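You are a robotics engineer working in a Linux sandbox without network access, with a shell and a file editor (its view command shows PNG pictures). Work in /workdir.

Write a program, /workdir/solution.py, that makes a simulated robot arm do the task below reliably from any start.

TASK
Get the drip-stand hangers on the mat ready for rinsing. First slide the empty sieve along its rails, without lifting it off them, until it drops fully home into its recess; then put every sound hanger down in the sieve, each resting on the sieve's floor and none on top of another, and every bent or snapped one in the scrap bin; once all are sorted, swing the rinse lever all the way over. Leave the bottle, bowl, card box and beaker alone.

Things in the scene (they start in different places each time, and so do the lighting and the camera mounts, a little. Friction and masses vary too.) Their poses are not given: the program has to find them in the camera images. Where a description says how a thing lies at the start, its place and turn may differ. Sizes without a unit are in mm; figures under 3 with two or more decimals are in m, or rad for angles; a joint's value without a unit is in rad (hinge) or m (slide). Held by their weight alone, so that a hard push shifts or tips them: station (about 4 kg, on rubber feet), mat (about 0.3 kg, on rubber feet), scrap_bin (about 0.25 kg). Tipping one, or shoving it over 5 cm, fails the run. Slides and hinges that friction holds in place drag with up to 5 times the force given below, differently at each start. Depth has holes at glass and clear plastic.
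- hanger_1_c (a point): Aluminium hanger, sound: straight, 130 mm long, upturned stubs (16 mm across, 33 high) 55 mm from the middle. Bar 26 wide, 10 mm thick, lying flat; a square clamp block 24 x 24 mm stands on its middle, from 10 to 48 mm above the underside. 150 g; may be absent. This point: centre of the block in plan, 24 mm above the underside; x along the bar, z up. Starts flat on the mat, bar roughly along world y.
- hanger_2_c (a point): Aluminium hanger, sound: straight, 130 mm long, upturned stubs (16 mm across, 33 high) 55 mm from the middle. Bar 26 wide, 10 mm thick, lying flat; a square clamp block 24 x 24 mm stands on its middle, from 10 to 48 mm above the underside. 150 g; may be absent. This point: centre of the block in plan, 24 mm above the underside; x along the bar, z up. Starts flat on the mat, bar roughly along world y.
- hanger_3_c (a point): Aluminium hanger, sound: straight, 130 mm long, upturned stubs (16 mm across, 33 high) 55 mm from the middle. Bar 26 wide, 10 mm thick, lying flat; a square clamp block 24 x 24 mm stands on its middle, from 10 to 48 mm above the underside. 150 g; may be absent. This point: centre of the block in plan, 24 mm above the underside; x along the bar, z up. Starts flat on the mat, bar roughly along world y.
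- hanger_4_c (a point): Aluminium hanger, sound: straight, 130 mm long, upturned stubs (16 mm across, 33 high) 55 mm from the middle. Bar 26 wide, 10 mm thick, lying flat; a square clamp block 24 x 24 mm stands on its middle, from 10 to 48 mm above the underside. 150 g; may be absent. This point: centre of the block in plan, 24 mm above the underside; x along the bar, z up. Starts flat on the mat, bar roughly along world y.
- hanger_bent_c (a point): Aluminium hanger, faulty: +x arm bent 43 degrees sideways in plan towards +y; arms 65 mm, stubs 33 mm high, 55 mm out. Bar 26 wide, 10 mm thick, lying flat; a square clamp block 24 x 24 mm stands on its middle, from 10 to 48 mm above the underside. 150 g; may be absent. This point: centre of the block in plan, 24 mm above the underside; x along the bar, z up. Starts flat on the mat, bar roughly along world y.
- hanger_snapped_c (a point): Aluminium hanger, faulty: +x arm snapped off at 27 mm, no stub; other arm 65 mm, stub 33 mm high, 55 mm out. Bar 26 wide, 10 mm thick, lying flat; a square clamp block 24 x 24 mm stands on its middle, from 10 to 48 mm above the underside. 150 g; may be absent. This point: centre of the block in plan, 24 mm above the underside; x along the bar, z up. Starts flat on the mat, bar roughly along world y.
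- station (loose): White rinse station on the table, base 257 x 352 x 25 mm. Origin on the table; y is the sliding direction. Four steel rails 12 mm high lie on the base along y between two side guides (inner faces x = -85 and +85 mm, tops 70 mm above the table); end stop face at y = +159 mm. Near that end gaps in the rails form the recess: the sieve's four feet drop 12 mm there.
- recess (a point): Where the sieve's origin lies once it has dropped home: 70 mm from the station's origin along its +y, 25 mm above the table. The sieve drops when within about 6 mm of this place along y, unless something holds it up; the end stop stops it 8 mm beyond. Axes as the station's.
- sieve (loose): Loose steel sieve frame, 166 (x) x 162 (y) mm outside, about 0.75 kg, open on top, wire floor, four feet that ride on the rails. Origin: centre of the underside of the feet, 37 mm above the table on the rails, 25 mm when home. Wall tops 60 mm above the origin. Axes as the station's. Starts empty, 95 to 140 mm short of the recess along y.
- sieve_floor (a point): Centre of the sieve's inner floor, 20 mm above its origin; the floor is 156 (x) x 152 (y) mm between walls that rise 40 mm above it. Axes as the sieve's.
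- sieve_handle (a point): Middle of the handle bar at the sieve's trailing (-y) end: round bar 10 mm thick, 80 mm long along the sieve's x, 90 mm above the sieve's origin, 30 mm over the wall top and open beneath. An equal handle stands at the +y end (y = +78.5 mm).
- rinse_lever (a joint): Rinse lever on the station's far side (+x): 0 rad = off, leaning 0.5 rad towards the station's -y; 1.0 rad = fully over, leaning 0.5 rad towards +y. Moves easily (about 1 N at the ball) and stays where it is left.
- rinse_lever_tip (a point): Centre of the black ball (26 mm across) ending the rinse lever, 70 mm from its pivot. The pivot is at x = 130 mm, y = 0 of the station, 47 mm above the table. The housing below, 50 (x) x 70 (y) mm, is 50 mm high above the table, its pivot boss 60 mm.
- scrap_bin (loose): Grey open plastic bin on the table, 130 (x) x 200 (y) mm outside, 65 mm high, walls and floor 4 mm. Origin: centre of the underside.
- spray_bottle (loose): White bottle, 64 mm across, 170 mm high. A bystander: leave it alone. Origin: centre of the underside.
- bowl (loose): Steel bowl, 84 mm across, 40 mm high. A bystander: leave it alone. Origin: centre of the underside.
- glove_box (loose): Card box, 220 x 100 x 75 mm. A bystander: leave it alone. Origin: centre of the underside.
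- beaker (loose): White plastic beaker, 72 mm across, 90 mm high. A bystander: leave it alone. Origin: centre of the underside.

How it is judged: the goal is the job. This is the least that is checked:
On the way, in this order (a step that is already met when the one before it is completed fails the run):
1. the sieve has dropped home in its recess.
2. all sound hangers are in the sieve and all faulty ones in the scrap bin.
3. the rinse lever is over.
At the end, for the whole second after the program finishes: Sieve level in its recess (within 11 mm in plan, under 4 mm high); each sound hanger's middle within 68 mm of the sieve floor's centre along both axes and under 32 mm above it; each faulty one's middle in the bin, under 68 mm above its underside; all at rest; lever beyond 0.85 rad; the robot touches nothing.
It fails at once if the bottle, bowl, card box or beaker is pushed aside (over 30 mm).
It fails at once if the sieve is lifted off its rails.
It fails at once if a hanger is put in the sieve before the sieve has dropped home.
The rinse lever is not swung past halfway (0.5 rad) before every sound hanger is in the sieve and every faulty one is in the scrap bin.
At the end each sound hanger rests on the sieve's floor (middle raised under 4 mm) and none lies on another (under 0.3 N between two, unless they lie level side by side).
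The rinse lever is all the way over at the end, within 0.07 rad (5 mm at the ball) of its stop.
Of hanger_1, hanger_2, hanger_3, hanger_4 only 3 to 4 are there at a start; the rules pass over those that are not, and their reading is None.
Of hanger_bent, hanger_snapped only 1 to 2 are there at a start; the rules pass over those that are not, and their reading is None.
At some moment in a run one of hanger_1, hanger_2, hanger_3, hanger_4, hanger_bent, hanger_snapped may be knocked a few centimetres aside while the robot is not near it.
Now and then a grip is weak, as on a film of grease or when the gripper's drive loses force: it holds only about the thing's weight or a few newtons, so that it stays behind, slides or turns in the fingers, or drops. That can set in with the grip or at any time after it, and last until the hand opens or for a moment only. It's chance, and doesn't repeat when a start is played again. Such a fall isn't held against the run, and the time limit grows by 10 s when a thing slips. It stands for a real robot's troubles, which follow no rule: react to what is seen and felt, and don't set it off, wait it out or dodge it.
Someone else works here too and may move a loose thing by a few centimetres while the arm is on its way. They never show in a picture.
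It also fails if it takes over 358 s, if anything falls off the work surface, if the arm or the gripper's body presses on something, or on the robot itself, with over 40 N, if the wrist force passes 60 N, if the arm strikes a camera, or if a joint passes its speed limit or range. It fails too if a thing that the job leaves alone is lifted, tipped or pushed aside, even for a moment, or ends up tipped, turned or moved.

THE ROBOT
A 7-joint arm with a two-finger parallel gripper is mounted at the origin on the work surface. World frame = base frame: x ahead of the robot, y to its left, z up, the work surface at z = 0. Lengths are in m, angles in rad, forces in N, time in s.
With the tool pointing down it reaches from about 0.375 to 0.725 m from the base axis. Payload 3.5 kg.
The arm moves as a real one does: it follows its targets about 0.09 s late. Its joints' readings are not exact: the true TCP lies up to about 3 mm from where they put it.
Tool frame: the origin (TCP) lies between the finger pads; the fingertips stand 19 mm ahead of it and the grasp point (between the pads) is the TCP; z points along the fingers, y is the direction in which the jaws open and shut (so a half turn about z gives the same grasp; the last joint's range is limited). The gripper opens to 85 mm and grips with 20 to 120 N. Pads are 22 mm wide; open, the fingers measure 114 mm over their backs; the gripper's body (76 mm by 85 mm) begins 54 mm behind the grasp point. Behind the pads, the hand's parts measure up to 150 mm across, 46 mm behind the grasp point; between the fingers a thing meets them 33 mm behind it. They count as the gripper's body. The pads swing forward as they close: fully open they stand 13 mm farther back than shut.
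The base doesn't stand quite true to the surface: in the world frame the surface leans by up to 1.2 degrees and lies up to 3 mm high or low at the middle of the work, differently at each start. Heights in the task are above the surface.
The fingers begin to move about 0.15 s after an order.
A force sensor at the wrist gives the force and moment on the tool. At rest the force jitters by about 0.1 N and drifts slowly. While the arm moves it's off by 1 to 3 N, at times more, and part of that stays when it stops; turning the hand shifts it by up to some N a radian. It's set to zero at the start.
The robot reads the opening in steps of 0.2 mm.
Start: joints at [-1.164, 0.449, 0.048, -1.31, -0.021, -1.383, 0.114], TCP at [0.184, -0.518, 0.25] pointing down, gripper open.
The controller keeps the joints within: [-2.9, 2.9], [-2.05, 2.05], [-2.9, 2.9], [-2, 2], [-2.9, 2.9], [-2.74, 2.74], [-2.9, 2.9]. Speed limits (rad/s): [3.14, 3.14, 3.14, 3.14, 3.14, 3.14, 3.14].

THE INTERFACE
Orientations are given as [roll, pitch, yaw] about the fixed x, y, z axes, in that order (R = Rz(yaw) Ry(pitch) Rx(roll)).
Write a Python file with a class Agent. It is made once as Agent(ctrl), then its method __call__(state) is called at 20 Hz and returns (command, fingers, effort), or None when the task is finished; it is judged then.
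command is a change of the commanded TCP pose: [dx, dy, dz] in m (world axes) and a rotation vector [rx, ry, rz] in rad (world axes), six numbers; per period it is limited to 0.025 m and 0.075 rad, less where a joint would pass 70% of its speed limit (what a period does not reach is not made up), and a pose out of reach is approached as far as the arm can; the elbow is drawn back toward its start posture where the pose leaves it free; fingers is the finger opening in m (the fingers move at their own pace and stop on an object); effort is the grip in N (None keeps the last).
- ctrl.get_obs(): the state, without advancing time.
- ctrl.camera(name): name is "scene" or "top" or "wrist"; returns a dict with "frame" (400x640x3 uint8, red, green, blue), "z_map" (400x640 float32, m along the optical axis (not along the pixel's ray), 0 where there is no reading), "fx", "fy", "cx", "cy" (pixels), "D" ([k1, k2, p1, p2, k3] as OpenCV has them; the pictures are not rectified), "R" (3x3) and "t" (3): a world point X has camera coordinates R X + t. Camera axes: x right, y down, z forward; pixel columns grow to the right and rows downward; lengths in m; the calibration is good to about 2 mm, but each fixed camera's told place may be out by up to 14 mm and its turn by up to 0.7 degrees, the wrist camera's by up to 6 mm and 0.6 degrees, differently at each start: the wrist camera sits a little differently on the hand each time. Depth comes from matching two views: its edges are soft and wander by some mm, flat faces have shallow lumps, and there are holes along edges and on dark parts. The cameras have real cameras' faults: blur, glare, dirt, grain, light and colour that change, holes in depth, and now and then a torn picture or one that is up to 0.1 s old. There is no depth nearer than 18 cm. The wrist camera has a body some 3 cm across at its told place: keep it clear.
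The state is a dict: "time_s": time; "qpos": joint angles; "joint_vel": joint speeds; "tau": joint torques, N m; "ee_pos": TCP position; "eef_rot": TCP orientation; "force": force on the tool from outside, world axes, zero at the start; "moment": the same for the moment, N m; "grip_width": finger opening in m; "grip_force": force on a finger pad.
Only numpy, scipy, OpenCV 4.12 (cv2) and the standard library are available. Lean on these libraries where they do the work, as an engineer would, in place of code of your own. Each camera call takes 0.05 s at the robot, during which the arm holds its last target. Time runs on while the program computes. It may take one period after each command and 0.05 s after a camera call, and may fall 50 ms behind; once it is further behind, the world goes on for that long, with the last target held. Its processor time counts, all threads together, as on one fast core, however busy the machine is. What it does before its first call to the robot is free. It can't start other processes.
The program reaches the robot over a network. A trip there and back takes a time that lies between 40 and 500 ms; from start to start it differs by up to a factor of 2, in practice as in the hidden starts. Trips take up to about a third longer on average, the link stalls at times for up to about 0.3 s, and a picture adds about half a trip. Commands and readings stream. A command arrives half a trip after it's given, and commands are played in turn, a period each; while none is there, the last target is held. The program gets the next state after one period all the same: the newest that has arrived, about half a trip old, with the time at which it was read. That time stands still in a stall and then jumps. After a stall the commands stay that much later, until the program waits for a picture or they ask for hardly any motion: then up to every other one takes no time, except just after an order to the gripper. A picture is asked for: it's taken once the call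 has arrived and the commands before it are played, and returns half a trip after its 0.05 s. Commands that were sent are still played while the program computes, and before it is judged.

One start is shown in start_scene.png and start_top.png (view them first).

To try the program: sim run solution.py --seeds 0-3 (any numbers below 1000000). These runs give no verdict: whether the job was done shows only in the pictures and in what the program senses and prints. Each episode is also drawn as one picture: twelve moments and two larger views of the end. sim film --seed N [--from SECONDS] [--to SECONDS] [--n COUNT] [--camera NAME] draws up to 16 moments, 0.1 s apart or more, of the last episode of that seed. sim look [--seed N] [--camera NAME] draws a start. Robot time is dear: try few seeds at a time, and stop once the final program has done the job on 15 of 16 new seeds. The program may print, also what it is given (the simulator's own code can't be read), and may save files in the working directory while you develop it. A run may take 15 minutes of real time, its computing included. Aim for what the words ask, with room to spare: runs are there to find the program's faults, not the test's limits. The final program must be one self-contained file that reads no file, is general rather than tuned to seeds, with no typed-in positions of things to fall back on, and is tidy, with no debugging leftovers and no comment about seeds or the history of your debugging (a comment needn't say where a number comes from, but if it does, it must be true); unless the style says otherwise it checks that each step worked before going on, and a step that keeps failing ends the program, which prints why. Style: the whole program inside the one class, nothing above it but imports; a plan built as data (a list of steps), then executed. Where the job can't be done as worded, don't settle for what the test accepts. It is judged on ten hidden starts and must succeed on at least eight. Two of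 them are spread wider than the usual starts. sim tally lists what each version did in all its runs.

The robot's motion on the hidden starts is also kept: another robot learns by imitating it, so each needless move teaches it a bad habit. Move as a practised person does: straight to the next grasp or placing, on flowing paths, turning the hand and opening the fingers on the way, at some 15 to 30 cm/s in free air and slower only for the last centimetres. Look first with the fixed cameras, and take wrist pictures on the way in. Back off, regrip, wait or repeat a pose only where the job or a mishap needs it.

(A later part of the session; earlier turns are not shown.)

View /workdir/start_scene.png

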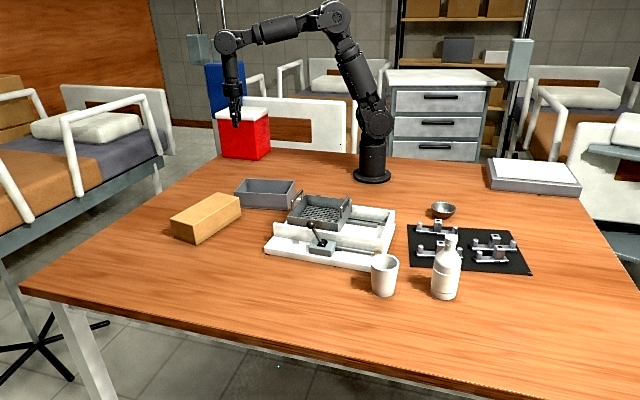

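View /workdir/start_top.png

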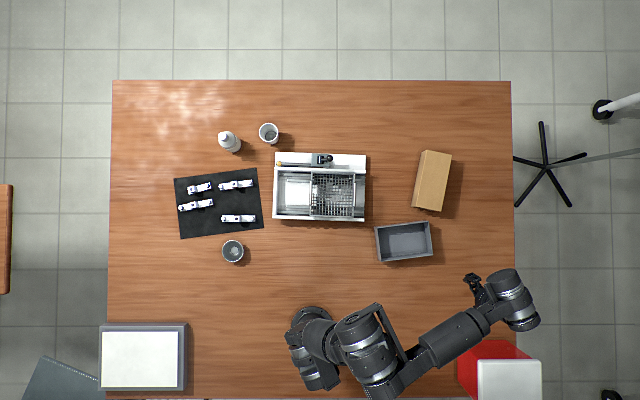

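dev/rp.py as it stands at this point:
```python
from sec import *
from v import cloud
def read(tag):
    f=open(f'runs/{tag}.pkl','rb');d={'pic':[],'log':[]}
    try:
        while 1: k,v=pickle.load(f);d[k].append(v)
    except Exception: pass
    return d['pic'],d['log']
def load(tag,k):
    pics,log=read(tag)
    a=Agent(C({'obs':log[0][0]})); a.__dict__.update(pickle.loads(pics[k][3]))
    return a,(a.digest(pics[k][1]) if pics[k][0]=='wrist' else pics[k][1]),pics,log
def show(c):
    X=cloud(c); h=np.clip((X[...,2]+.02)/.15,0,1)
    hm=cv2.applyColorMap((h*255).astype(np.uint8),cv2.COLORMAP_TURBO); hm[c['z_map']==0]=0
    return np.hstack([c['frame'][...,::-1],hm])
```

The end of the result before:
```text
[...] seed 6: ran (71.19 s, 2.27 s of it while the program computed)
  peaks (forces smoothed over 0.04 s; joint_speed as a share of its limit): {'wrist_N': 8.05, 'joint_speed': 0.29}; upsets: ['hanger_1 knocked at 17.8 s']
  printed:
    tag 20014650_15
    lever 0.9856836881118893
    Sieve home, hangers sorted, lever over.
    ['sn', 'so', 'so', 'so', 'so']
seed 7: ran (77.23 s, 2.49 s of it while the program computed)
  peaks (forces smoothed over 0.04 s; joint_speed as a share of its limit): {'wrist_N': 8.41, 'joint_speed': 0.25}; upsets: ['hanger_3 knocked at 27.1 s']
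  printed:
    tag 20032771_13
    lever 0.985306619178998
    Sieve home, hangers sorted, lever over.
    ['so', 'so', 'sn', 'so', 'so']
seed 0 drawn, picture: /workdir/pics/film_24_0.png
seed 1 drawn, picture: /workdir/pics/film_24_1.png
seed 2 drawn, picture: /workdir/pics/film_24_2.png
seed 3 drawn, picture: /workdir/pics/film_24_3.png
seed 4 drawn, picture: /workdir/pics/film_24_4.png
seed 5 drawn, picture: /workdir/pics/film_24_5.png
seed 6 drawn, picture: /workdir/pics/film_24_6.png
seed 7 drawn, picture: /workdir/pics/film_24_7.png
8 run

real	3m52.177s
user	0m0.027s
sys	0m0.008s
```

```bash
cd /workdir/dev; cut -c1-150 runs/19910652_70.txt | grep -v "fit.*station"; grep -E "CONTACT|lever" runs/199[1-9]*.txt runs/200*.txt; cat > tr.py <<'E'
from rp import *
def tr(tag,lo,hi,k=1):
  print(tag)
  for st,p,w in [l for l in read(tag)[1] if lo<l[0]['time_s']<hi][::k]: print(round(st['time_s'],2),(st['ee_pos']*1000).round(1),((p-st['ee_pos'])*1000).round(1),w,round(st['grip_width'],4),round(st['grip_force'],1),st['force'].round(1))
E
python3 -c "
from tr import *
tr('19910652_70',43.6,45);tr('19910948_91',14.3,16.3,2);tr('19970300_9',14.3,16.3,2);tr('19970300_9',19.3,21.3,2);tr('19996731_15',46,48.2,2);tr('19996731_15',70.5,73,2);tr('19910948_91',74.8,77.3,2)"
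```

View /workdir/pics/film_24_3.png

```text
0.4 mount [-0.0011 -0.0026  0.0038] ['sound [434. 376.  -3.] [ -0.8   0.4 104. ]', 'sound [458.  224.   -2.1] [ -0.8   0.4 104. ]', 'bent [510.  388. 
4.2   fit 2 sieve [ 554.4 -253.3   31.7] [ 0.7 -1.1  2. ] 0.27 0.21 [ 4.6  6.5 -6.2]
4.2   fit 2 sieve [ 554.  -244.5   31.8] [ 0.8 -1.   2.1] 0.38 0.0 [ 4.7 15.3 -6. ]
4.2 station True [ -0.2 -49.7  36.7]
9.6   fit 3 sieve [ 548.9 -122.    28.9] [ 0.9 -1.5  2.3] 0.17 0.44 [-0.6  0.9 -5. ]
9.6   fit 3 sieve [ 549.2 -121.8   19.4] [ 0.9 -1.   2.2] 0.72 0.0 [ -0.6   0.9 -14.5]
9.6   fit 3 sieve [ 549.1 -122.    28.4] [ 0.8 -1.6  2.2] 0.18 0.41 [-0.5  0.8 -5.6]
9.6 station True [ 2.6 70.4 24.9]
9.6 grasp [0.5765 0.4139 0.0293] [180. -17.  14.]
12.8   fit 4 snapped [575.4 414.3   1.2] [ -1.4  -0.8 100.3] 0.95 0.02 [ 47.  534.3 -27.4]
12.8 grasp [0.5747 0.4137 0.0362] [180. -17.  10.]
14.8 berth [39.2 18.7 39. ] 0.0097 .............................................................
19.1   fit 5 bin [ 364.7 -259.6   -8.5] [ 0.8 -1.   3.1] 0.59 0.15 [-190.1 -130.8  -22.6]
19.1   fit 5 bin [ 346.6 -237.    -8.4] [ 0.7 -1.   4. ] 0.82 0.01 [-207.3 -107.5  -22.6]
19.1 berth [39.4 19.8 39. ] 0.0097 .............................................................
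21.6 grasp [0.5165 0.4019 0.0285] [180.   0.   6.]
25.8   fit 6 bent [512.3 399.2  -0.6] [-0.7 -1.  90.6] 0.86 0.03 [-16.7 521.6 -27.9]
25.8   fit 6 snapped [510.5 397.5  -0.6] [  0.1   0.3 -49.2] 0.76 0.14 [-18.6 520.1 -27.9]
25.8 grasp [0.5119 0.3985 0.0344] [180.   0.   1.]
27.9 berth [ 3.6  5.1 39. ] 0.0095 ...........................................#############.....
31.9   fit 7 bin [ 346.2 -233.1   -9.7] [ 0.7 -1.   4.9] 0.58 0.01 [-207.7 -103.7  -24. ]
31.9 berth [-2.5  5.1 39. ] 0.0025 ....................................##############...........
41.1   fit 8 bin [ 345.6 -233.4   -9.7] [ 0.7 -1.1  4.6] 0.83 0.02 [-208.3 -103.9  -24. ]
41.1   fit 8 snapped [ 369.4 -204.3   -4.9] [ -0.4  -0.8 101.4] 0.21 0.74 [-183.2  -75.7  -20. ]
41.1   fit 8 sound [ 364.6 -163.1   -4.2] [-0.7 -0.8 92.8] 0.58 0.14 [-186.4  -34.4  -20. ]
41.1   fit 8 bent [ 364.3 -163.9   -4.3] [  -0.     1.2 -129.3] 0.58 0.19 [-186.8  -35.1  -20. ]
41.1   fit 8 snapped [ 366.2 -167.6   -4.3] [   0.5    0.8 -119.7] 0.39 0.29 [-185.   -38.9  -20. ]
41.1   fit 8 bin [ 345.6 -233.4   -9.6] [ 0.6 -1.2  4.6] 0.84 0.02 [-208.2 -103.9  -23.9]
41.1   fit 8 snapped [ 367.  -192.   -14.3] [ -0.1  39.4 -88.4] 0.31 0.37 [-185.3  -63.4  -29.7]
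41.1   fit 8 snapped [ 349.1 -187.5  -12.7] [-37.2  49.6 -99.6] 0.26 0.39 [-203.   -58.2  -27.8]
41.1   fit 8 snapped [ 374.6 -192.8  -14.8] [ 15.5  39.7 -87.1] 0.29 0.46 [-177.8  -64.6  -30.2]
41.1   fit 8 snapped [ 363.1 -178.9   28.4] [130.3 -35.3 109.8] 0.22 0.48 [-187.9  -49.5   13. ]
41.1   fit 8 snapped [ 364.6 -163.1   -4.3] [-1.  -0.7 93.4] 0.84 0.02 [-186.4  -34.4  -20. ]
41.1   fit 8 snapped [ 382.9 -188.1  -11.4] [ 36.8  49.6 -79.5] 0.24 0.51 [-169.2  -60.2  -27. ]
41.1   fit 8 snapped [ 364.7 -163.4   -4.3] [-0.9 -0.7 92.9] 0.87 0.0 [-186.4  -34.7  -20.1]
41.1   fit 8 snapped [ 363.5 -150.2   -4. ] [-1.  -0.9 93.5] 0.48 0.26 [-187.   -21.4  -19.9]
42.8   fit 9 bin [ 344.6 -232.9  -10. ] [ 0.7 -1.1  4.7] 0.83 0.02 [-209.2 -103.4  -24.2]
42.8   fit 9 sound [ 364.3 -163.6   -4.7] [-1.2 -0.9 92.7] 0.68 0.17 [-186.8  -34.9  -20.5]
42.8   fit 9 bent [ 362.  -163.7   -4.7] [  -0.2    1.1 -127.8] 0.59 0.23 [-189.1  -34.8  -20.3]
42.8   fit 9 snapped [ 364.3 -169.8   -4.5] [   2.2    0.9 -179.9] 0.22 0.48 [-186.9  -41.   -20.1]
42.8   fit 9 snapped [ 364.3 -164.1   -4.7] [-1.1 -0.9 92.7] 0.93 0.0 [-186.7  -35.4  -20.4]
42.8   fit 9 snapped [ 364.3 -164.1   -4.7] [-1.1 -0.9 92.7] 0.93 0.0 [-186.7  -35.3  -20.4]
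42.8   fit 9 snapped [ 364.2 -164.1   -4.7] [-1.1 -0.8 92.8] 0.93 0.0 [-186.8  -35.3  -20.4]
42.8   fit 9 snapped [ 369.2 -197.6  -15.5] [  4.9  34.8 -90.1] 0.32 0.4 [-183.4  -69.2  -30.7]
42.8   fit 9 snapped [ 364.8 -164.2   -4.7] [-1.4 -0.7 97.2] 0.85 0.06 [-186.2  -35.5  -20.4]
42.8   fit 9 snapped [ 358.6 -198.6  -13.9] [-12.   32.3 -96.2] 0.31 0.38 [-193.9  -69.7  -29. ]
42.8   fit 9 snapped [ 364.3 -163.9   -4.7] [-1.1 -1.  92.6] 0.94 0.0 [-186.8  -35.1  -20.4]
42.8   fit 9 snapped [ 364.  -160.9   -4.6] [-0.8 -0.9 92.7] 0.89 0.04 [-187.   -32.1  -20.4]
42.8 grasp [ 0.3636 -0.1645  0.0303] [180.   0.   3.]
runs/19910650_47.txt:60.6 lever 0.9870059541582448
runs/19910674_35.txt:74.9 lever 0.9786468125799672
runs/19910948_91.txt:77.4 lever 0.9680186750819622
runs/19970300_9.txt:96.1 lever 0.9736767044805428
runs/19996731_15.txt:72.6 CONTACT [ -5.1 -11.1  10.1] [ -0.5 -35.1   0.5]
runs/19996731_15.txt:74.5 lever 0.3977761159261046
runs/19996731_15.txt:78.4 lever 1.0033483497850555
runs/20014650_15.txt:69.8 lever 0.9856836881118893
runs/20032771_13.txt:75.7 lever 0.985306619178998
19910652_70
43.61 [ 363.2 -157.1  204. ] [  0.6  -3.4 -60. ] 0.046 0.046 0.0 [0.3 0.  0.9]
43.66 [ 363.3 -157.6  198.6] [  0.5  -3.5 -62.6] 0.046 0.046 0.0 [-0.1 -0.9  1. ]
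43.74 [ 363.  -158.4  186.3] [  0.7  -3.3 -58.3] 0.046 0.046 0.0 [-1.2 -0.2  1.1]
43.78 [ 363.  -158.9  179.7] [  0.7  -3.4 -59.7] 0.046 0.046 0.0 [-1.7 -0.9 -0.3]
43.83 [ 362.9 -159.4  173.1] [  0.8  -3.5 -61. ] 0.046 0.046 0.0 [-1.7 -0.6 -0.4]
43.89 [ 362.9 -160.2  162.4] [  0.8  -3.3 -58.3] 0.046 0.046 0.0 [-1.3  0.1 -0.9]
43.94 [ 362.9 -160.8  154.4] [  0.8  -3.2 -58. ] 0.046 0.046 0.0 [-1.7 -1.1 -0.5]
43.98 [ 362.9 -161.2  149.1] [  0.8  -3.2 -59.8] 0.046 0.046 0.0 [-1.3 -1.3  0.3]
44.02 [ 362.9 -161.7  141.1] [  0.7  -2.7 -58.3] 0.046 0.046 0.0 [-0.8  0.1  0.1]
44.09 [ 362.9 -162.5  130.5] [  0.7  -2.  -53.8] 0.046 0.046 0.0 [-1.7  0.2 -0.6]
44.13 [ 362.9 -163.   123.8] [  0.8  -1.5 -53.2] 0.046 0.046 0.0 [-0.5 -0.2 -0.3]
44.18 [ 362.9 -163.6  115.9] [  0.8  -0.9 -51.2] 0.046 0.046 0.0 [-1.3 -0.1 -0.6]
44.24 [ 362.8 -164.3  106.6] [  0.8  -0.2 -47.8] 0.046 0.046 0.0 [-1.3 -0.3 -0.1]
44.29 [ 362.9 -164.6   98.9] [  0.8   0.1 -45.4] 0.046 0.046 0.0 [-1.3 -0.2 -0.5]
44.33 [ 363.  -164.7   92.8] [  0.7   0.2 -43.7] 0.046 0.046 0.0 [-0.6  0.3 -0.1]
44.38 [ 363.1 -164.6   86. ] [  0.5   0.1 -40.4] 0.046 0.046 0.0 [0.1 0.2 0.2]
19910948_91
14.38 [488.  448.   47.2] [ -0.2  -0.3 -13.1] 0.01 0.046 0.0 [0.4 2.7 0.6]
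14.48 [488.1 448.   40.8] [-0.3 -0.4 -6.7] 0.01 0.046 0.0 [ 0.3  3.4 -0.5]
14.57 [488.  448.   36.5] [-0.2 -0.3 -2.4] 0.01 0.046 0.0 [ 0.5  3.2 -0.6]
14.68 [487.9 447.9  34. ] [-0.2 -0.3  0.1] 0.01 0.046 0.0 [ 1.1  2.9 -0.2]
14.77 [488.  447.9  33.9] [-0.2 -0.3  0.2] 0.01 0.046 0.0 [1.  2.9 0.1]
14.88 [487.9 447.8  33.8] [-0.1 -0.2  0.3] 0.01 0.0327 0.0 [1.  2.8 0.2]
14.98 [488.  447.7  33.8] [-0.2 -0.1  0.3] 0.01 0.0237 26.8 [1.  2.4 4.6]
15.07 [488.  447.7  33.8] [-0.2 -0.   1.3] 0.01 0.0237 26.6 [1.4 2.5 3. ]
15.15 [488.  447.7  33.7] [-0.2 -0.1  7.6] 0.01 0.0237 26.6 [1.3 2.1 2.5]
15.2 [488.  447.8  33.6] [-0.2 -0.1 21.6] 0.01 0.0239 18.5 [1.2 2.1 1.5]
15.33 [487.9 447.8  33.4] [-0.1 -0.1 40.7] 0.01 0.0239 11.4 [1.3 2.2 0.5]
15.4 [487.9 447.8  33.4] [-0.1 -0.3 60.6] 0.01 0.0239 11.3 [ 1.5  2.3 -0.3]
15.53 [487.3 447.8  34.3] [ 0.1 -2.7 79.5] 0.01 0.0239 10.9 [ 1.   2.9 -1.8]
15.67 [487.7 447.9  47. ] [ -1.6 -11.5  85.8] 0.01 0.0239 7.0 [-0.   3.4 -2.5]
15.77 [488.7 447.8  65.7] [ -5.1 -27.3  85.3] 0.01 0.0234 10.2 [ 1.   3.9 -3.2]
15.88 [488.7 447.9  87.6] [ -5.1 -27.5  63.4] 0.046 0.0103 0.0 [ 0.4  2.2 -0.1]
15.98 [487.9 446.7 109.1] [ -4.3 -26.3  41.9] 0.046 0.0101 0.0 [0.9 2.8 0.2]
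16.07 [486.7 441.5 127.2] [ -3.1 -20.9  24. ] 0.046 0.0101 0.0 [-0.6  1.9 -1.4]
16.18 [484.4 427.3 147.6] [-0.5 -4.8  7.3] 0.046 0.0101 0.0 [-0.4  3.8  2.2]
16.25 [485.9 421.7 152.3] [-1.1  7.2 14.5] 0.046 0.0101 0.0 [0.6 2.9 0.6]
19970300_9
14.34 [426.8 253.7  52. ] [ -0.8  -1.  -13.6] 0.01 0.046 0.0 [ 1.4 -0.9 -0.5]
14.45 [426.8 253.7  45.5] [-0.8 -1.  -7.1] 0.01 0.046 0.0 [ 2.6 -1.5  0.8]
14.53 [426.7 253.6  41.6] [-0.7 -0.9 -3.2] 0.01 0.046 0.0 [ 2.4 -0.9  0.7]
14.63 [426.6 253.6  38.7] [-0.6 -0.8 -0.4] 0.01 0.046 0.0 [ 2.3 -0.3  0.3]
14.72 [426.4 253.4  38.2] [-0.4 -0.6  0.1] 0.01 0.046 0.0 [ 2.3 -0.4  0. ]
14.85 [425.9 253.   38. ] [ 0.1 -0.3  0.4] 0.01 0.0353 0.0 [ 2.4 -0.8  0.2]
14.94 [425.9 252.8  37.9] [ 0.1 -0.1  0.4] 0.01 0.0237 26.3 [ 2.3 -0.2 -0.5]
15.03 [426.  252.9  37.9] [ 0.  -0.1  1.5] 0.01 0.0237 26.4 [ 1.4 -1.8  0.9]
15.15 [426.2 253.4  38. ] [-0.2 -0.6  7.6] 0.01 0.0237 26.2 [ 2.5 -0.6 -1.7]
15.25 [426.5 253.6  38.1] [-0.4 -0.8 21.3] 0.01 0.0239 5.2 [ 2.2 -1.  -0.2]
15.32 [426.6 253.6  38.2] [-0.6 -0.9 40.1] 0.01 0.0239 4.9 [ 2.2 -1.  -0.4]
15.45 [426.8 253.6  38.6] [-0.8 -1.1 59.7] 0.01 0.0239 4.8 [ 2.5 -0.6 -0.1]
15.53 [426.4 253.6  39.7] [-0.8 -4.3 78.3] 0.01 0.0239 4.6 [ 2.3 -0.8 -1.4]
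15.62 [426.2 253.5  47.1] [ -1.9 -14.4  89.8] 0.01 0.0239 3.7 [ 1.7 -0.3 -1.3]
15.68 [426.4 253.5  55.5] [ -4.3 -31.6  99.5] 0.01 0.0239 3.3 [ 1.9 -1.2 -0.7]
15.85 [426.8 253.6  88.8] [ -5.9 -41.5  75.1] 0.046 0.0112 0.0 [ 2.  -1.1  0.2]
15.93 [426.6 252.7 105.4] [ -5.7 -40.6  58.5] 0.046 0.0101 0.0 [ 3.1 -0.2 -0.3]
15.98 [426.4 251.4 115.2] [ -5.5 -39.4  48.7] 0.046 0.0101 0.0 [ 1.5 -0.8 -0.7]
16.12 [424.9 236.9 142.1] [ -3.9 -23.8  22.8] 0.046 0.0101 0.0 [ 2.6 -0.3 -1.4]
16.24 [423.8 216.9 162.4] [-2.1  1.8  8.7] 0.046 0.0101 0.0 [ 0.5 -1.1  2.3]
19970300_9
19.33 [426.9 255.1  48.9] [ -1.1  -0.2 -10.5] 0.01 0.046 0.0 [ 2.5 -1.2  0.8]
19.43 [426.8 255.2  43.1] [-1.  -0.3 -4.8] 0.01 0.046 0.0 [ 1.5 -0.4 -0.3]
19.53 [426.6 255.1  39.3] [-0.8 -0.3 -1. ] 0.01 0.046 0.0 [ 2.1 -0.4 -0.2]
19.64 [426.6 255.2  38.4] [-0.8 -0.3 -0.1] 0.01 0.046 0.0 [ 2.4 -0.2 -0. ]
19.74 [426.5 255.1  38.3] [-0.7 -0.2  0. ] 0.01 0.0436 0.0 [ 2.2 -0.3  0. ]
19.84 [426.3 255.   38.2] [-0.5 -0.1  0.1] 0.01 0.029 0.0 [ 2.3 -0.3  0.1]
19.94 [426.4 254.8  38.3] [-0.6  0.   0.2] 0.01 0.0237 26.4 [ 2.7 -0.6  3.5]
20.05 [426.4 254.8  38.3] [-0.6  0.1  3.3] 0.01 0.0237 26.6 [ 2.5 -0.5  5. ]
20.12 [426.4 254.8  38.1] [-0.6  0.  13.5] 0.01 0.0239 15.6 [ 2.5 -0.4  1.7]
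20.22 [426.3 254.9  38. ] [-0.5 -0.  30.6] 0.01 0.0239 10.0 [ 2.6 -0.6  1.1]
20.34 [426.3 254.9  38. ] [-0.5 -0.  50.3] 0.01 0.0239 9.7 [ 2.2 -0.7 -0.6]
20.44 [426.1 254.9  38.5] [-0.4 -1.2 69.8] 0.01 0.0239 9.6 [ 2.9 -0.3 -1.2]
20.54 [425.7 254.8  44.1] [-0.9 -7.5 83.5] 0.01 0.0239 7.9 [ 2.1 -1.  -1.9]
20.63 [426.  254.9  56.8] [ -2.9 -21.6  89.2] 0.01 0.0239 5.2 [ 1.8 -0.6 -0.9]
20.74 [426.1 255.   77. ] [ -5.5 -40.8  86.9] 0.01 0.0196 0.0 [ 1.8 -0.9 -0.5]
20.81 [426.3 255.   90.4] [ -5.6 -40.8  73.5] 0.046 0.0105 0.0 [ 1.5 -1.6  0.4]
20.95 [426.1 252.3 118.4] [ -5.4 -38.1  45.6] 0.046 0.0101 0.0 [ 1.4  0.1 -0.8]
21.04 [425.2 243.4 135.7] [ -4.5 -29.1  28.4] 0.046 0.0101 0.0 [ 0.3  0.  -0.8]
21.11 [425.  233.4 148.8] [ -3.9 -16.3  18.4] 0.046 0.0101 0.0 [1.3 0.2 0.3]
21.21 [424.2 216.4 163.5] [-2.1  9.8 13.6] 0.046 0.0101 0.0 [ 2.2 -0.3  1.5]
19996731_15
46.01 [454.3 479.6  75.5] [  0.1  -0.7 -29.5] 0.046 0.046 0.0 [ 0.2 -1.4  0.1]
46.12 [454.1 479.3  63.6] [  0.4  -0.3 -19.6] 0.046 0.046 0.0 [-0.6 -0.9  0.1]
46.23 [454.1 479.2  55.9] [  0.4  -0.3 -12. ] 0.01 0.046 0.0 [-0.3 -1.1  0.4]
46.33 [454.1 479.2  50. ] [ 0.3 -0.3 -6.2] 0.01 0.046 0.0 [-0.  -2.1 -0.2]
46.41 [454.  479.1  46.3] [ 0.4 -0.2 -2.4] 0.01 0.046 0.0 [-0.8 -1.2  0.2]
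46.52 [454.  479.1  43.7] [ 0.5 -0.1  0.2] 0.01 0.046 0.0 [-1.  -1.5 -0.2]
46.61 [454.1 479.1  43.6] [ 0.4 -0.2  0.3] 0.01 0.046 0.0 [-0.7 -1.5 -0.1]
46.73 [454.  479.1  43.6] [ 0.4 -0.1  0.3] 0.01 0.0353 0.0 [-0.7 -1.5  0.1]
46.77 [454.  478.8  43.6] [0.5 0.1 0.3] 0.01 0.0277 0.7 [ 2.3 -3.4  1.8]
46.92 [453.6 478.   43.7] [0.8 1.  0.3] 0.01 0.0241 21.7 [-1.1 -2.4  7.2]
47.03 [453.9 479.2  43.3] [ 0.5 -0.3  3.8] 0.01 0.0239 16.0 [-1.1 -2.1  0.4]
47.09 [454.  479.2  43.3] [ 0.5 -0.3 13.8] 0.01 0.0239 9.5 [-0.9 -1.6  0.1]
47.2 [453.9 479.2  43.2] [ 0.6 -0.3 30.8] 0.01 0.0239 8.3 [-0.9 -1.3  0.7]
47.33 [453.5 479.   43.4] [ 1.  -0.1 50.5] 0.01 0.0239 8.1 [-0.3 -0.5 -0.5]
47.42 [452.7 477.9  46.2] [ 2.2 -0.3 67.5] 0.01 0.0239 7.3 [-0.6 -0.1 -1.9]
47.53 [453.5 477.9  60.9] [ 3.6 -6.6 72. ] 0.01 0.0239 5.2 [-1.7 -1.5 -0.7]
47.6 [454.  477.4  73.6] [  7.9 -19.9  77.6] 0.01 0.0237 7.0 [-1.1 -2.1 -1.6]
47.69 [454.  478.5  92. ] [ 10.9 -29.8  68. ] 0.046 0.0116 0.0 [-1.3 -0.9 -0.8]
47.83 [454.6 476.1 118.4] [ 10.3 -27.4  41.7] 0.046 0.0101 0.0 [-0.8 -0.7 -0.7]
47.92 [457.2 467.8 137.2] [  7.8 -19.2  22.8] 0.046 0.0101 0.0 [ 0.2 -0.5 -0.4]
48.04 [464.3 452.3 158.5] [ 0.4 -2.9  2.9] 0.046 0.0101 0.0 [ 1.1 -2.2  2.6]
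48.13 [468.3 444.7 161.1] [-4.8  8.9  7.3] 0.046 0.0114 0.0 [-2.4 -0.5 -0.4]
19996731_15
70.53 [594.2  80.7 195.3] [ 44.7 -39.9  -5.8] 0.042 0.046 0.0 [-0.9 -1.  -0.1]
70.61 [594.9  78.9 195.1] [ 63.9 -56.1  -8.3] 0.042 0.0436 0.0 [-1.4 -0.2  0.1]
70.67 [602.7  73.3 194. ] [ 76.  -68.5  -9.9] 0.042 0.0419 0.0 [ 0.1 -1.9  1.2]
70.82 [628.8  49.7 190.1] [ 69.8 -62.9  -8.7] 0.042 0.0419 0.0 [-0.8 -1.3 -0.7]
70.92 [648.8  31.2 187.2] [ 66.8 -59.8 -10.5] 0.042 0.0419 0.0 [ 1.4 -1.1  0.3]
71.03 [667.2  14.5 184.6] [ 53.2 -47.4 -20.8] 0.042 0.0419 0.0 [-0.4 -0.3 -0.3]
71.13 [684.6  -4.  182. ] [ 35.8 -28.9 -34. ] 0.042 0.0419 0.0 [-2.1 -0.9 -0.3]
71.22 [700.3 -17.  180.1] [ 20.2 -15.9 -44.2] 0.042 0.0419 0.0 [-2.6  1.2 -0.5]
71.32 [713.6 -30.9 174.7] [  6.8  -2.1 -45.4] 0.042 0.0419 0.0 [-0.8 -0.6  0.3]
71.42 [719.7 -39.8 162.6] [  0.7   6.9 -39.2] 0.042 0.0419 0.0 [-2.  -3.2  0.5]
71.54 [720.6 -33.5 144.5] [ -0.2   0.6 -27.1] 0.042 0.0419 0.0 [-1.3 -0.6 -1.1]
71.63 [720.5 -34.5 134.7] [ -0.1   1.7 -23.3] 0.042 0.0419 0.0 [-1.8 -2.  -1.5]
71.71 [720.7 -34.3 129.7] [ -0.2   4.2 -21.8] 0.042 0.0419 0.0 [-1.2 -1.2 -0. ]
71.83 [720.7 -34.1 122.1] [ -0.1  10.4 -13.6] 0.042 0.0419 0.0 [-1.5 -1.6  0.1]
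71.93 [720.6 -33.8 115.9] [ 0.1 16.4 -4.7] 0.042 0.0419 0.0 [-1.  -1.3 -0.5]
72.03 [720.5 -33.2 110.6] [ 0.3 22.5  3. ] 0.042 0.0419 0.0 [-1.7 -1.3 -1.3]
72.11 [720.3 -31.5 107.7] [ 0.6 27.5  7.6] 0.042 0.0419 0.0 [-1.8 -1.8 -0.9]
72.22 [720.5 -26.9 107.7] [ 0.5 29.8  8.7] 0.042 0.0419 0.0 [-1.  -1.8 -0.6]
72.33 [720.3 -22.  109.1] [ 0.8 31.9  7.6] 0.042 0.0419 2.2 [ 1.8 -6.2  0.2]
72.42 [720.4 -17.8 111.8] [ 0.8 34.6  4.6] 0.042 0.0419 3.2 [ 0.6 -7.   2.5]
72.53 [720.6 -12.9 114.3] [ 0.6 36.   1.2] 0.042 0.0419 4.2 [-2.8 -9.6  6.5]
72.58 [720.8  -9.9 115.7] [ 0.5 35.1 -0.5] 0.042 0.0419 4.9 [ -5.1 -11.1  10.1]
72.72 [721.2   0.8 116.7] [-0.3 -2.6 -1.1] 0.042 0.0419 3.1 [-1.8 -8.3  6.5]
72.78 [721.2   5.1 116.8] [ -0.4 -15.1  -1.1] 0.042 0.0419 2.8 [-2.2 -7.7  5.1]
72.93 [721.2  17.  116.8] [ -0.4 -27.2  -1.2] 0.042 0.0419 2.2 [-2.4 -6.9  4.5]
19910948_91
74.83 [676.8  41.  110.2] [-1.4 10.4 -1.7] 0.042 0.0419 1.4 [-0.   2.2  2.5]
74.94 [676.2  46.4 109.8] [-1.   6.9 -1.8] 0.042 0.0419 1.4 [1.2 0.8 2.6]
75.05 [676.   48.2 109.5] [-1.   6.9 -2.3] 0.042 0.0419 1.4 [ 0.8 -0.1  1.8]
75.12 [675.9  48.9 109.4] [-1.2  8.  -3. ] 0.042 0.0419 1.4 [1.1 0.1 1.5]
75.17 [675.9  49.5 109.3] [-1.3  9.3 -3.8] 0.042 0.0419 1.4 [1.  0.1 1.4]
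75.33 [675.6  52.  108.9] [-1.3  8.5 -4.3] 0.042 0.0419 1.5 [ 0.4 -0.4  0.2]
75.42 [675.5  53.8 108.6] [-1.3  8.5 -4.8] 0.042 0.0419 1.7 [ 0.5 -0.8 -0.9]
75.53 [675.4  55.5 107.9] [-1.3  7.7 -4.6] 0.042 0.0419 1.5 [-1.1 -0.6  2.2]
75.61 [675.4  56.9 107.1] [-1.3  6.4 -3.9] 0.042 0.0419 1.9 [-0.8 -0.6  2.9]
75.74 [675.4  58.3 106.1] [-1.4  4.7 -2.8] 0.042 0.0419 2.8 [-2.4 -0.6  6.1]
75.83 [675.5  58.3 105.8] [-1.3  3.4 -2. ] 0.042 0.0419 3.0 [-2.8 -0.4  8. ]
75.9 [675.5  58.4 105.6] [-1.1  1.   2.2] 0.042 0.0419 4.1 [-3.3 -1.3  9.8]
76.02 [675.5  58.6 105.5] [-1.  -0.8 12.1] 0.042 0.0419 4.8 [-4.3 -2.4 11. ]
76.14 [675.6  58.5 105.4] [-2.4 -1.3 27.6] 0.042 0.0419 4.6 [-4.2 -1.9 11.1]
76.24 [675.6  58.4 105.4] [-7.6 -1.8 46.9] 0.042 0.0419 4.0 [-4.2 -0.7 10.8]
76.35 [675.4  58.2 105.2] [-16.7  -2.5  68.6] 0.042 0.0419 3.6 [-0.4 -0.6  9.1]
76.44 [673.7  58.7 107.8] [-23.9  -4.   83.9] 0.042 0.0419 2.8 [ 3.3 -1.9 -3.3]
76.53 [672.6  58.5 117.9] [-27.6  -4.2  83.2] 0.042 0.0419 0.8 [ 0.9  1.1 -1.6]
76.62 [671.5  58.8 134.6] [-27.6  -4.6  68.8] 0.042 0.0419 0.0 [-0.   4.1  0.3]
76.73 [665.2  58.4 157. ] [-21.4  -4.3  46.6] 0.042 0.0419 0.0 [-0.3  1.6 -0.3]
76.82 [659.1  58.1 175.9] [-15.3  -3.9  27.6] 0.042 0.0419 0.0 [1.3 2.1 0.5]
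```

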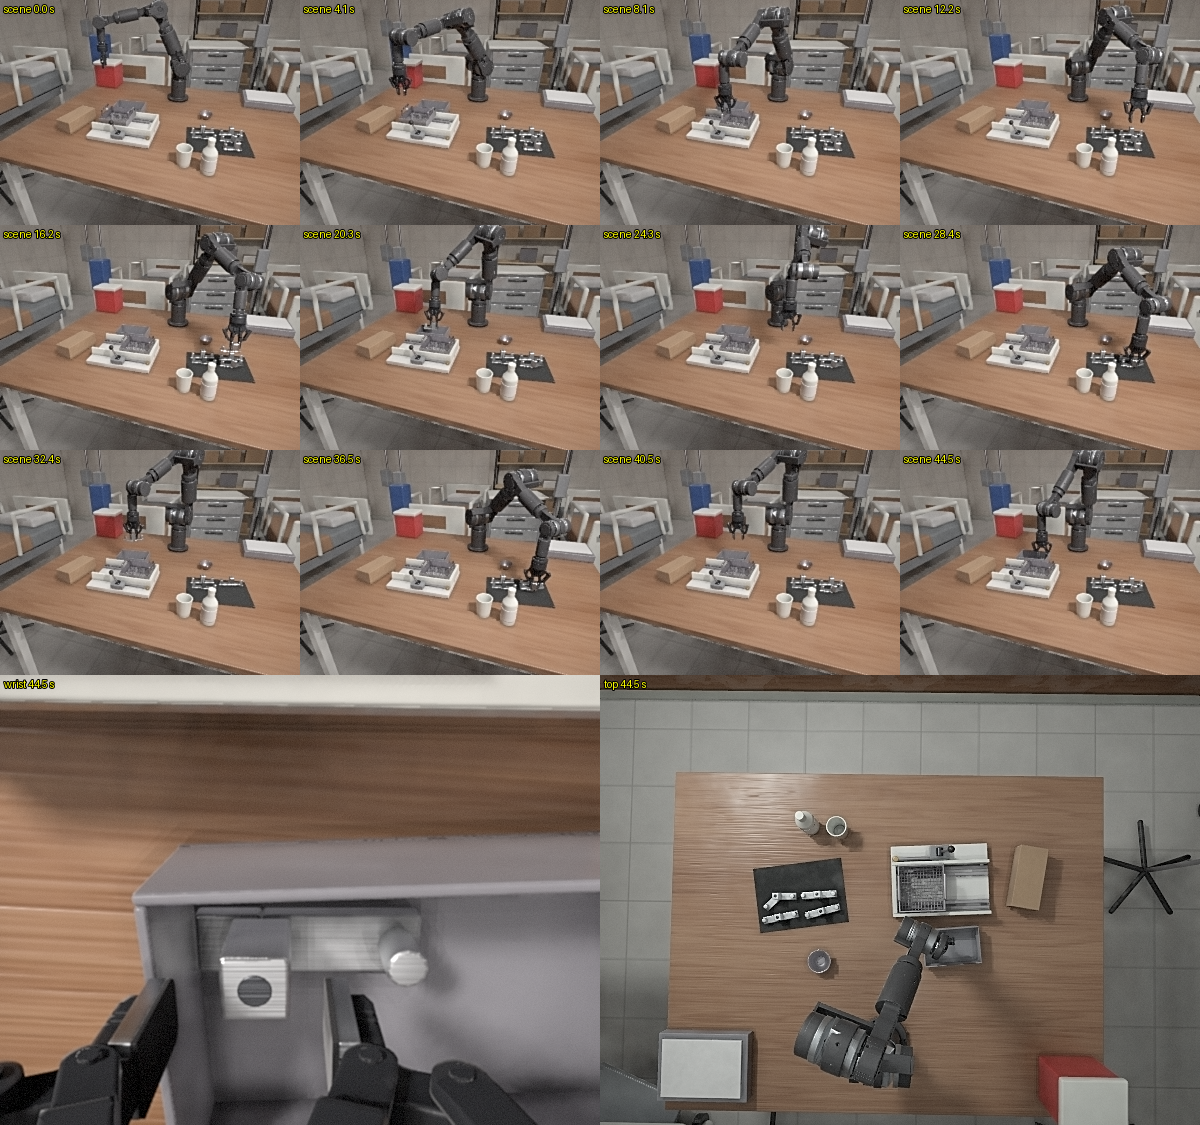

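```bash
cd /workdir/dev; python3 - <<'E'
from rp import *
import glob
for f in sorted(glob.glob('runs/199[1-9]*.pkl')+glob.glob('runs/200*.pkl')):
    tag=f[5:-4];pics,log=read(tag);q=np.array([l[0]['qpos'] for l in log]);p=np.array([l[0]['ee_pos'] for l in log]);r=np.hypot(*p[:,:2].T)
    i=q[:,3].argmin();print(tag,q.min(0).round(2),q.max(0).round(2),r.min().round(3),r.max().round(3),p[i].round(3))
    out=[]
    for k,(n,c,t,s) in enumerate(pics):
        st=min(log,key=lambda l:abs(l[0]['time_s']-t))[0]
        if n=='wrist' and .02<st['grip_width']<.026:
            d=pickle.loads(s);h=[h for h in d['hangers'] if hasattr(h,'held_R') and not h.placed]
            if len(h)!=1: continue
            h=h[0];P=h.held_R.apply([[0,-.013,0],[0,.013,0]])+h.held_p
            Rt=Rotation.from_euler('xyz',st['eef_rot']);Rc=Rotation.from_matrix([[0,1,0],[-.9507,0,-.3101],[-.3101,0,.9507]])
            X=Rc.apply(P-[.0797,.01653,-.12336])-d['mount_error'];uv=X[:,:2]/X[:,2:]*c['fx']+[c['cx'],c['cy']];u,v=uv[uv[:,1].argmin()]
            far=np.median(c['z_map'][:,int(u)-15:int(u)+16],axis=1)>.21
            out.append((h.kind[:2],round(np.flatnonzero(far)[-1]+1-v,1)))
    print('    ',' '.join(f'{a}:{b}' for a,b in out))
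E
```

```text
19910650_47 [-1.16  0.26 -0.19 -1.82 -0.26 -1.39 -0.64] [ 0.74  0.86  0.33 -1.02  0.07 -0.53  0.81] 0.481 0.713 [ 0.546 -0.038  0.08 ]
     sn:164.1 so:163.8 so:139.7 so:163.3
19910652_70 [-1.16  0.11 -0.72 -1.99 -0.28 -1.44 -1.21] [ 0.88  0.9   0.37 -0.96  0.75 -0.56  0.79] 0.391 0.709 [ 0.402 -0.054  0.19 ]
     sn:149.6 be:174.3
19910674_35 [-1.16  0.06 -0.57 -1.97 -0.26 -1.39 -0.97] [ 0.95  0.92  0.35 -1.    0.25 -0.57  0.96] 0.331 0.721 [ 0.334 -0.012  0.198]
     be:164.1 so:139.5 so:164.6 so:164.3 so:163.8 so:163.8
19910948_91 [-1.17  0.21 -0.28 -1.86 -0.26 -1.51 -0.88] [ 0.98  0.89  0.36 -0.87  0.12 -0.53  0.9 ] 0.414 0.684 [0.497 0.083 0.194]
     be:166.3 so:139.2 so:165.4 so:165.1 so:162.8
19970300_9 [-1.17  0.14 -0.38 -1.91 -0.26 -1.38 -0.79] [ 0.83  0.84  0.32 -1.15  0.16 -0.56  0.87] 0.38 0.716 [0.402 0.026 0.185]
     sn:179.5 be:179.8 so:179.7 so:154.4 so:179.6 so:179.3
19996731_15 [-1.16  0.17 -0.35 -1.87 -0.31 -1.52 -0.52] [ 0.96  0.9   0.36 -0.87  0.16 -0.6   1.25] 0.383 0.725 [0.385 0.016 0.196]
     be:183.8 so:183.0 so:157.4 so:183.8 so:183.9
20014650_15 [-1.17  0.21 -0.27 -1.87 -0.25 -1.41 -0.55] [ 0.82  0.85  0.33 -0.99  0.12 -0.5   0.86] 0.418 0.697 [0.484 0.032 0.196]
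     sn:167.6 so:167.3 so:142.5 so:168.0 so:167.4
20032771_13 [-1.16  0.19 -0.33 -1.9  -0.11 -1.39 -0.64] [ 1.1   0.76  0.3  -1.15  0.13 -0.74  0.99] 0.394 0.625 [0.264 0.362 0.04 ]
     sn:173.3 so:173.4 so:173.9 so:173.1 so:183.1
```

```bash
cd /workdir/dev; python3 - <<'E'
from rp import *
import glob
from scipy.optimize import least_squares
Q=[];P_=[];Z=[]
for f in sorted(glob.glob('runs/199[1-9]*.pkl')+glob.glob('runs/200*.pkl')):
    tag=f[5:-4];pics,log=read(tag)
    for l in log[::10]: Q.append(l[0]['qpos']);P_.append(l[0]['ee_pos']);Z.append(Rotation.from_euler('xyz',l[0]['eef_rot']).apply([0,0,1]))
    out=[]
    for k,(n,c,t,s) in enumerate(pics):
        st=min(log,key=lambda l:abs(l[0]['time_s']-t))[0]
        if n=='wrist' and .02<st['grip_width']<.026:
            d=pickle.loads(s);h=[h for h in d['hangers'] if hasattr(h,'held_R') and not h.placed]
            if len(h)!=1: continue
            h=h[0];P=h.held_R.apply([[0,-.013,0],[0,.013,0]])+h.held_p
            Rc=Rotation.from_matrix([[0,1,0],[-.9507,0,-.3101],[-.3101,0,.9507]])
            X=Rc.apply(P-[.0797,.01653,-.12336])-d['mount_error'];uv=X[:,:2]/X[:,2:]*c['fx']+[c['cx'],c['cy']];u,v=uv[uv[:,1].argmin()]
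            near=np.median(c['z_map'][:,int(u)-15:int(u)+16],axis=1)<.21
            out.append((h.kind[:2],round(np.argmax(ndimage.binary_opening(near,np.ones(40)))-v,1)))
    print('    ',' '.join(f'{a}:{b}' for a,b in out))
Q,P,Z=map(np.array,(Q,P_,Z))
D=lambda x,P,Z:np.sum((P-x[0]*Z-[0,0,x[1]])**2,-1)
r=least_squares(lambda x:D(x,P,Z)-x[2]-x[3]*np.cos(Q[:,3]),[.25,.3,.3,.3]);x=r.x;print(x,r.fun.std())
for q in(-1.97,-.3):
  for lean in(-.3,0,.3):
    print(q,lean,[round(np.sqrt(x[2]+x[3]*np.cos(q)-(z+x[0]*np.cos(lean)-x[1])**2)+x[0]*np.sin(lean),3) for z in(.035,.08,.16,.215)])
E
```

```text
     sn:-1.9 so:-2.2 so:-3.3 so:-1.7
     sn:-8.4 be:-3.7
     be:-3.9 so:-5.5 so:-0.4 so:0.3 so:-2.2 so:-2.2
     be:0.3 so:-3.8 so:0.4 so:-0.9 so:-2.2
     sn:-0.5 be:-3.2 so:-2.3 so:-2.6 so:-0.4 so:-2.7
     be:-5.2 so:-1.0 so:-1.6 so:-1.2 so:-0.1
     sn:-3.4 so:-4.7 so:-5.5 so:-2.0 so:-2.6
     sn:-5.7 so:-6.6 so:-6.1 so:-4.9 so:-5.9
[0.2984 0.2403 0.3133 0.338 ] 0.008556528541216362
-1.97 -0.3 [np.float64(0.331), np.float64(0.32), np.float64(0.286), np.float64(0.25)]
-1.97 0 [np.float64(0.416), np.float64(0.404), np.float64(0.367), np.float64(0.328)]
-1.97 0.3 [np.float64(0.507), np.float64(0.496), np.float64(0.462), np.float64(0.427)]
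-0.3 -0.3 [np.float64(0.705), np.float64(0.7), np.float64(0.683), np.float64(0.666)]
-0.3 0 [np.float64(0.792), np.float64(0.786), np.float64(0.767), np.float64(0.749)]
-0.3 0.3 [np.float64(0.882), np.float64(0.876), np.float64(0.859), np.float64(0.842)]
```

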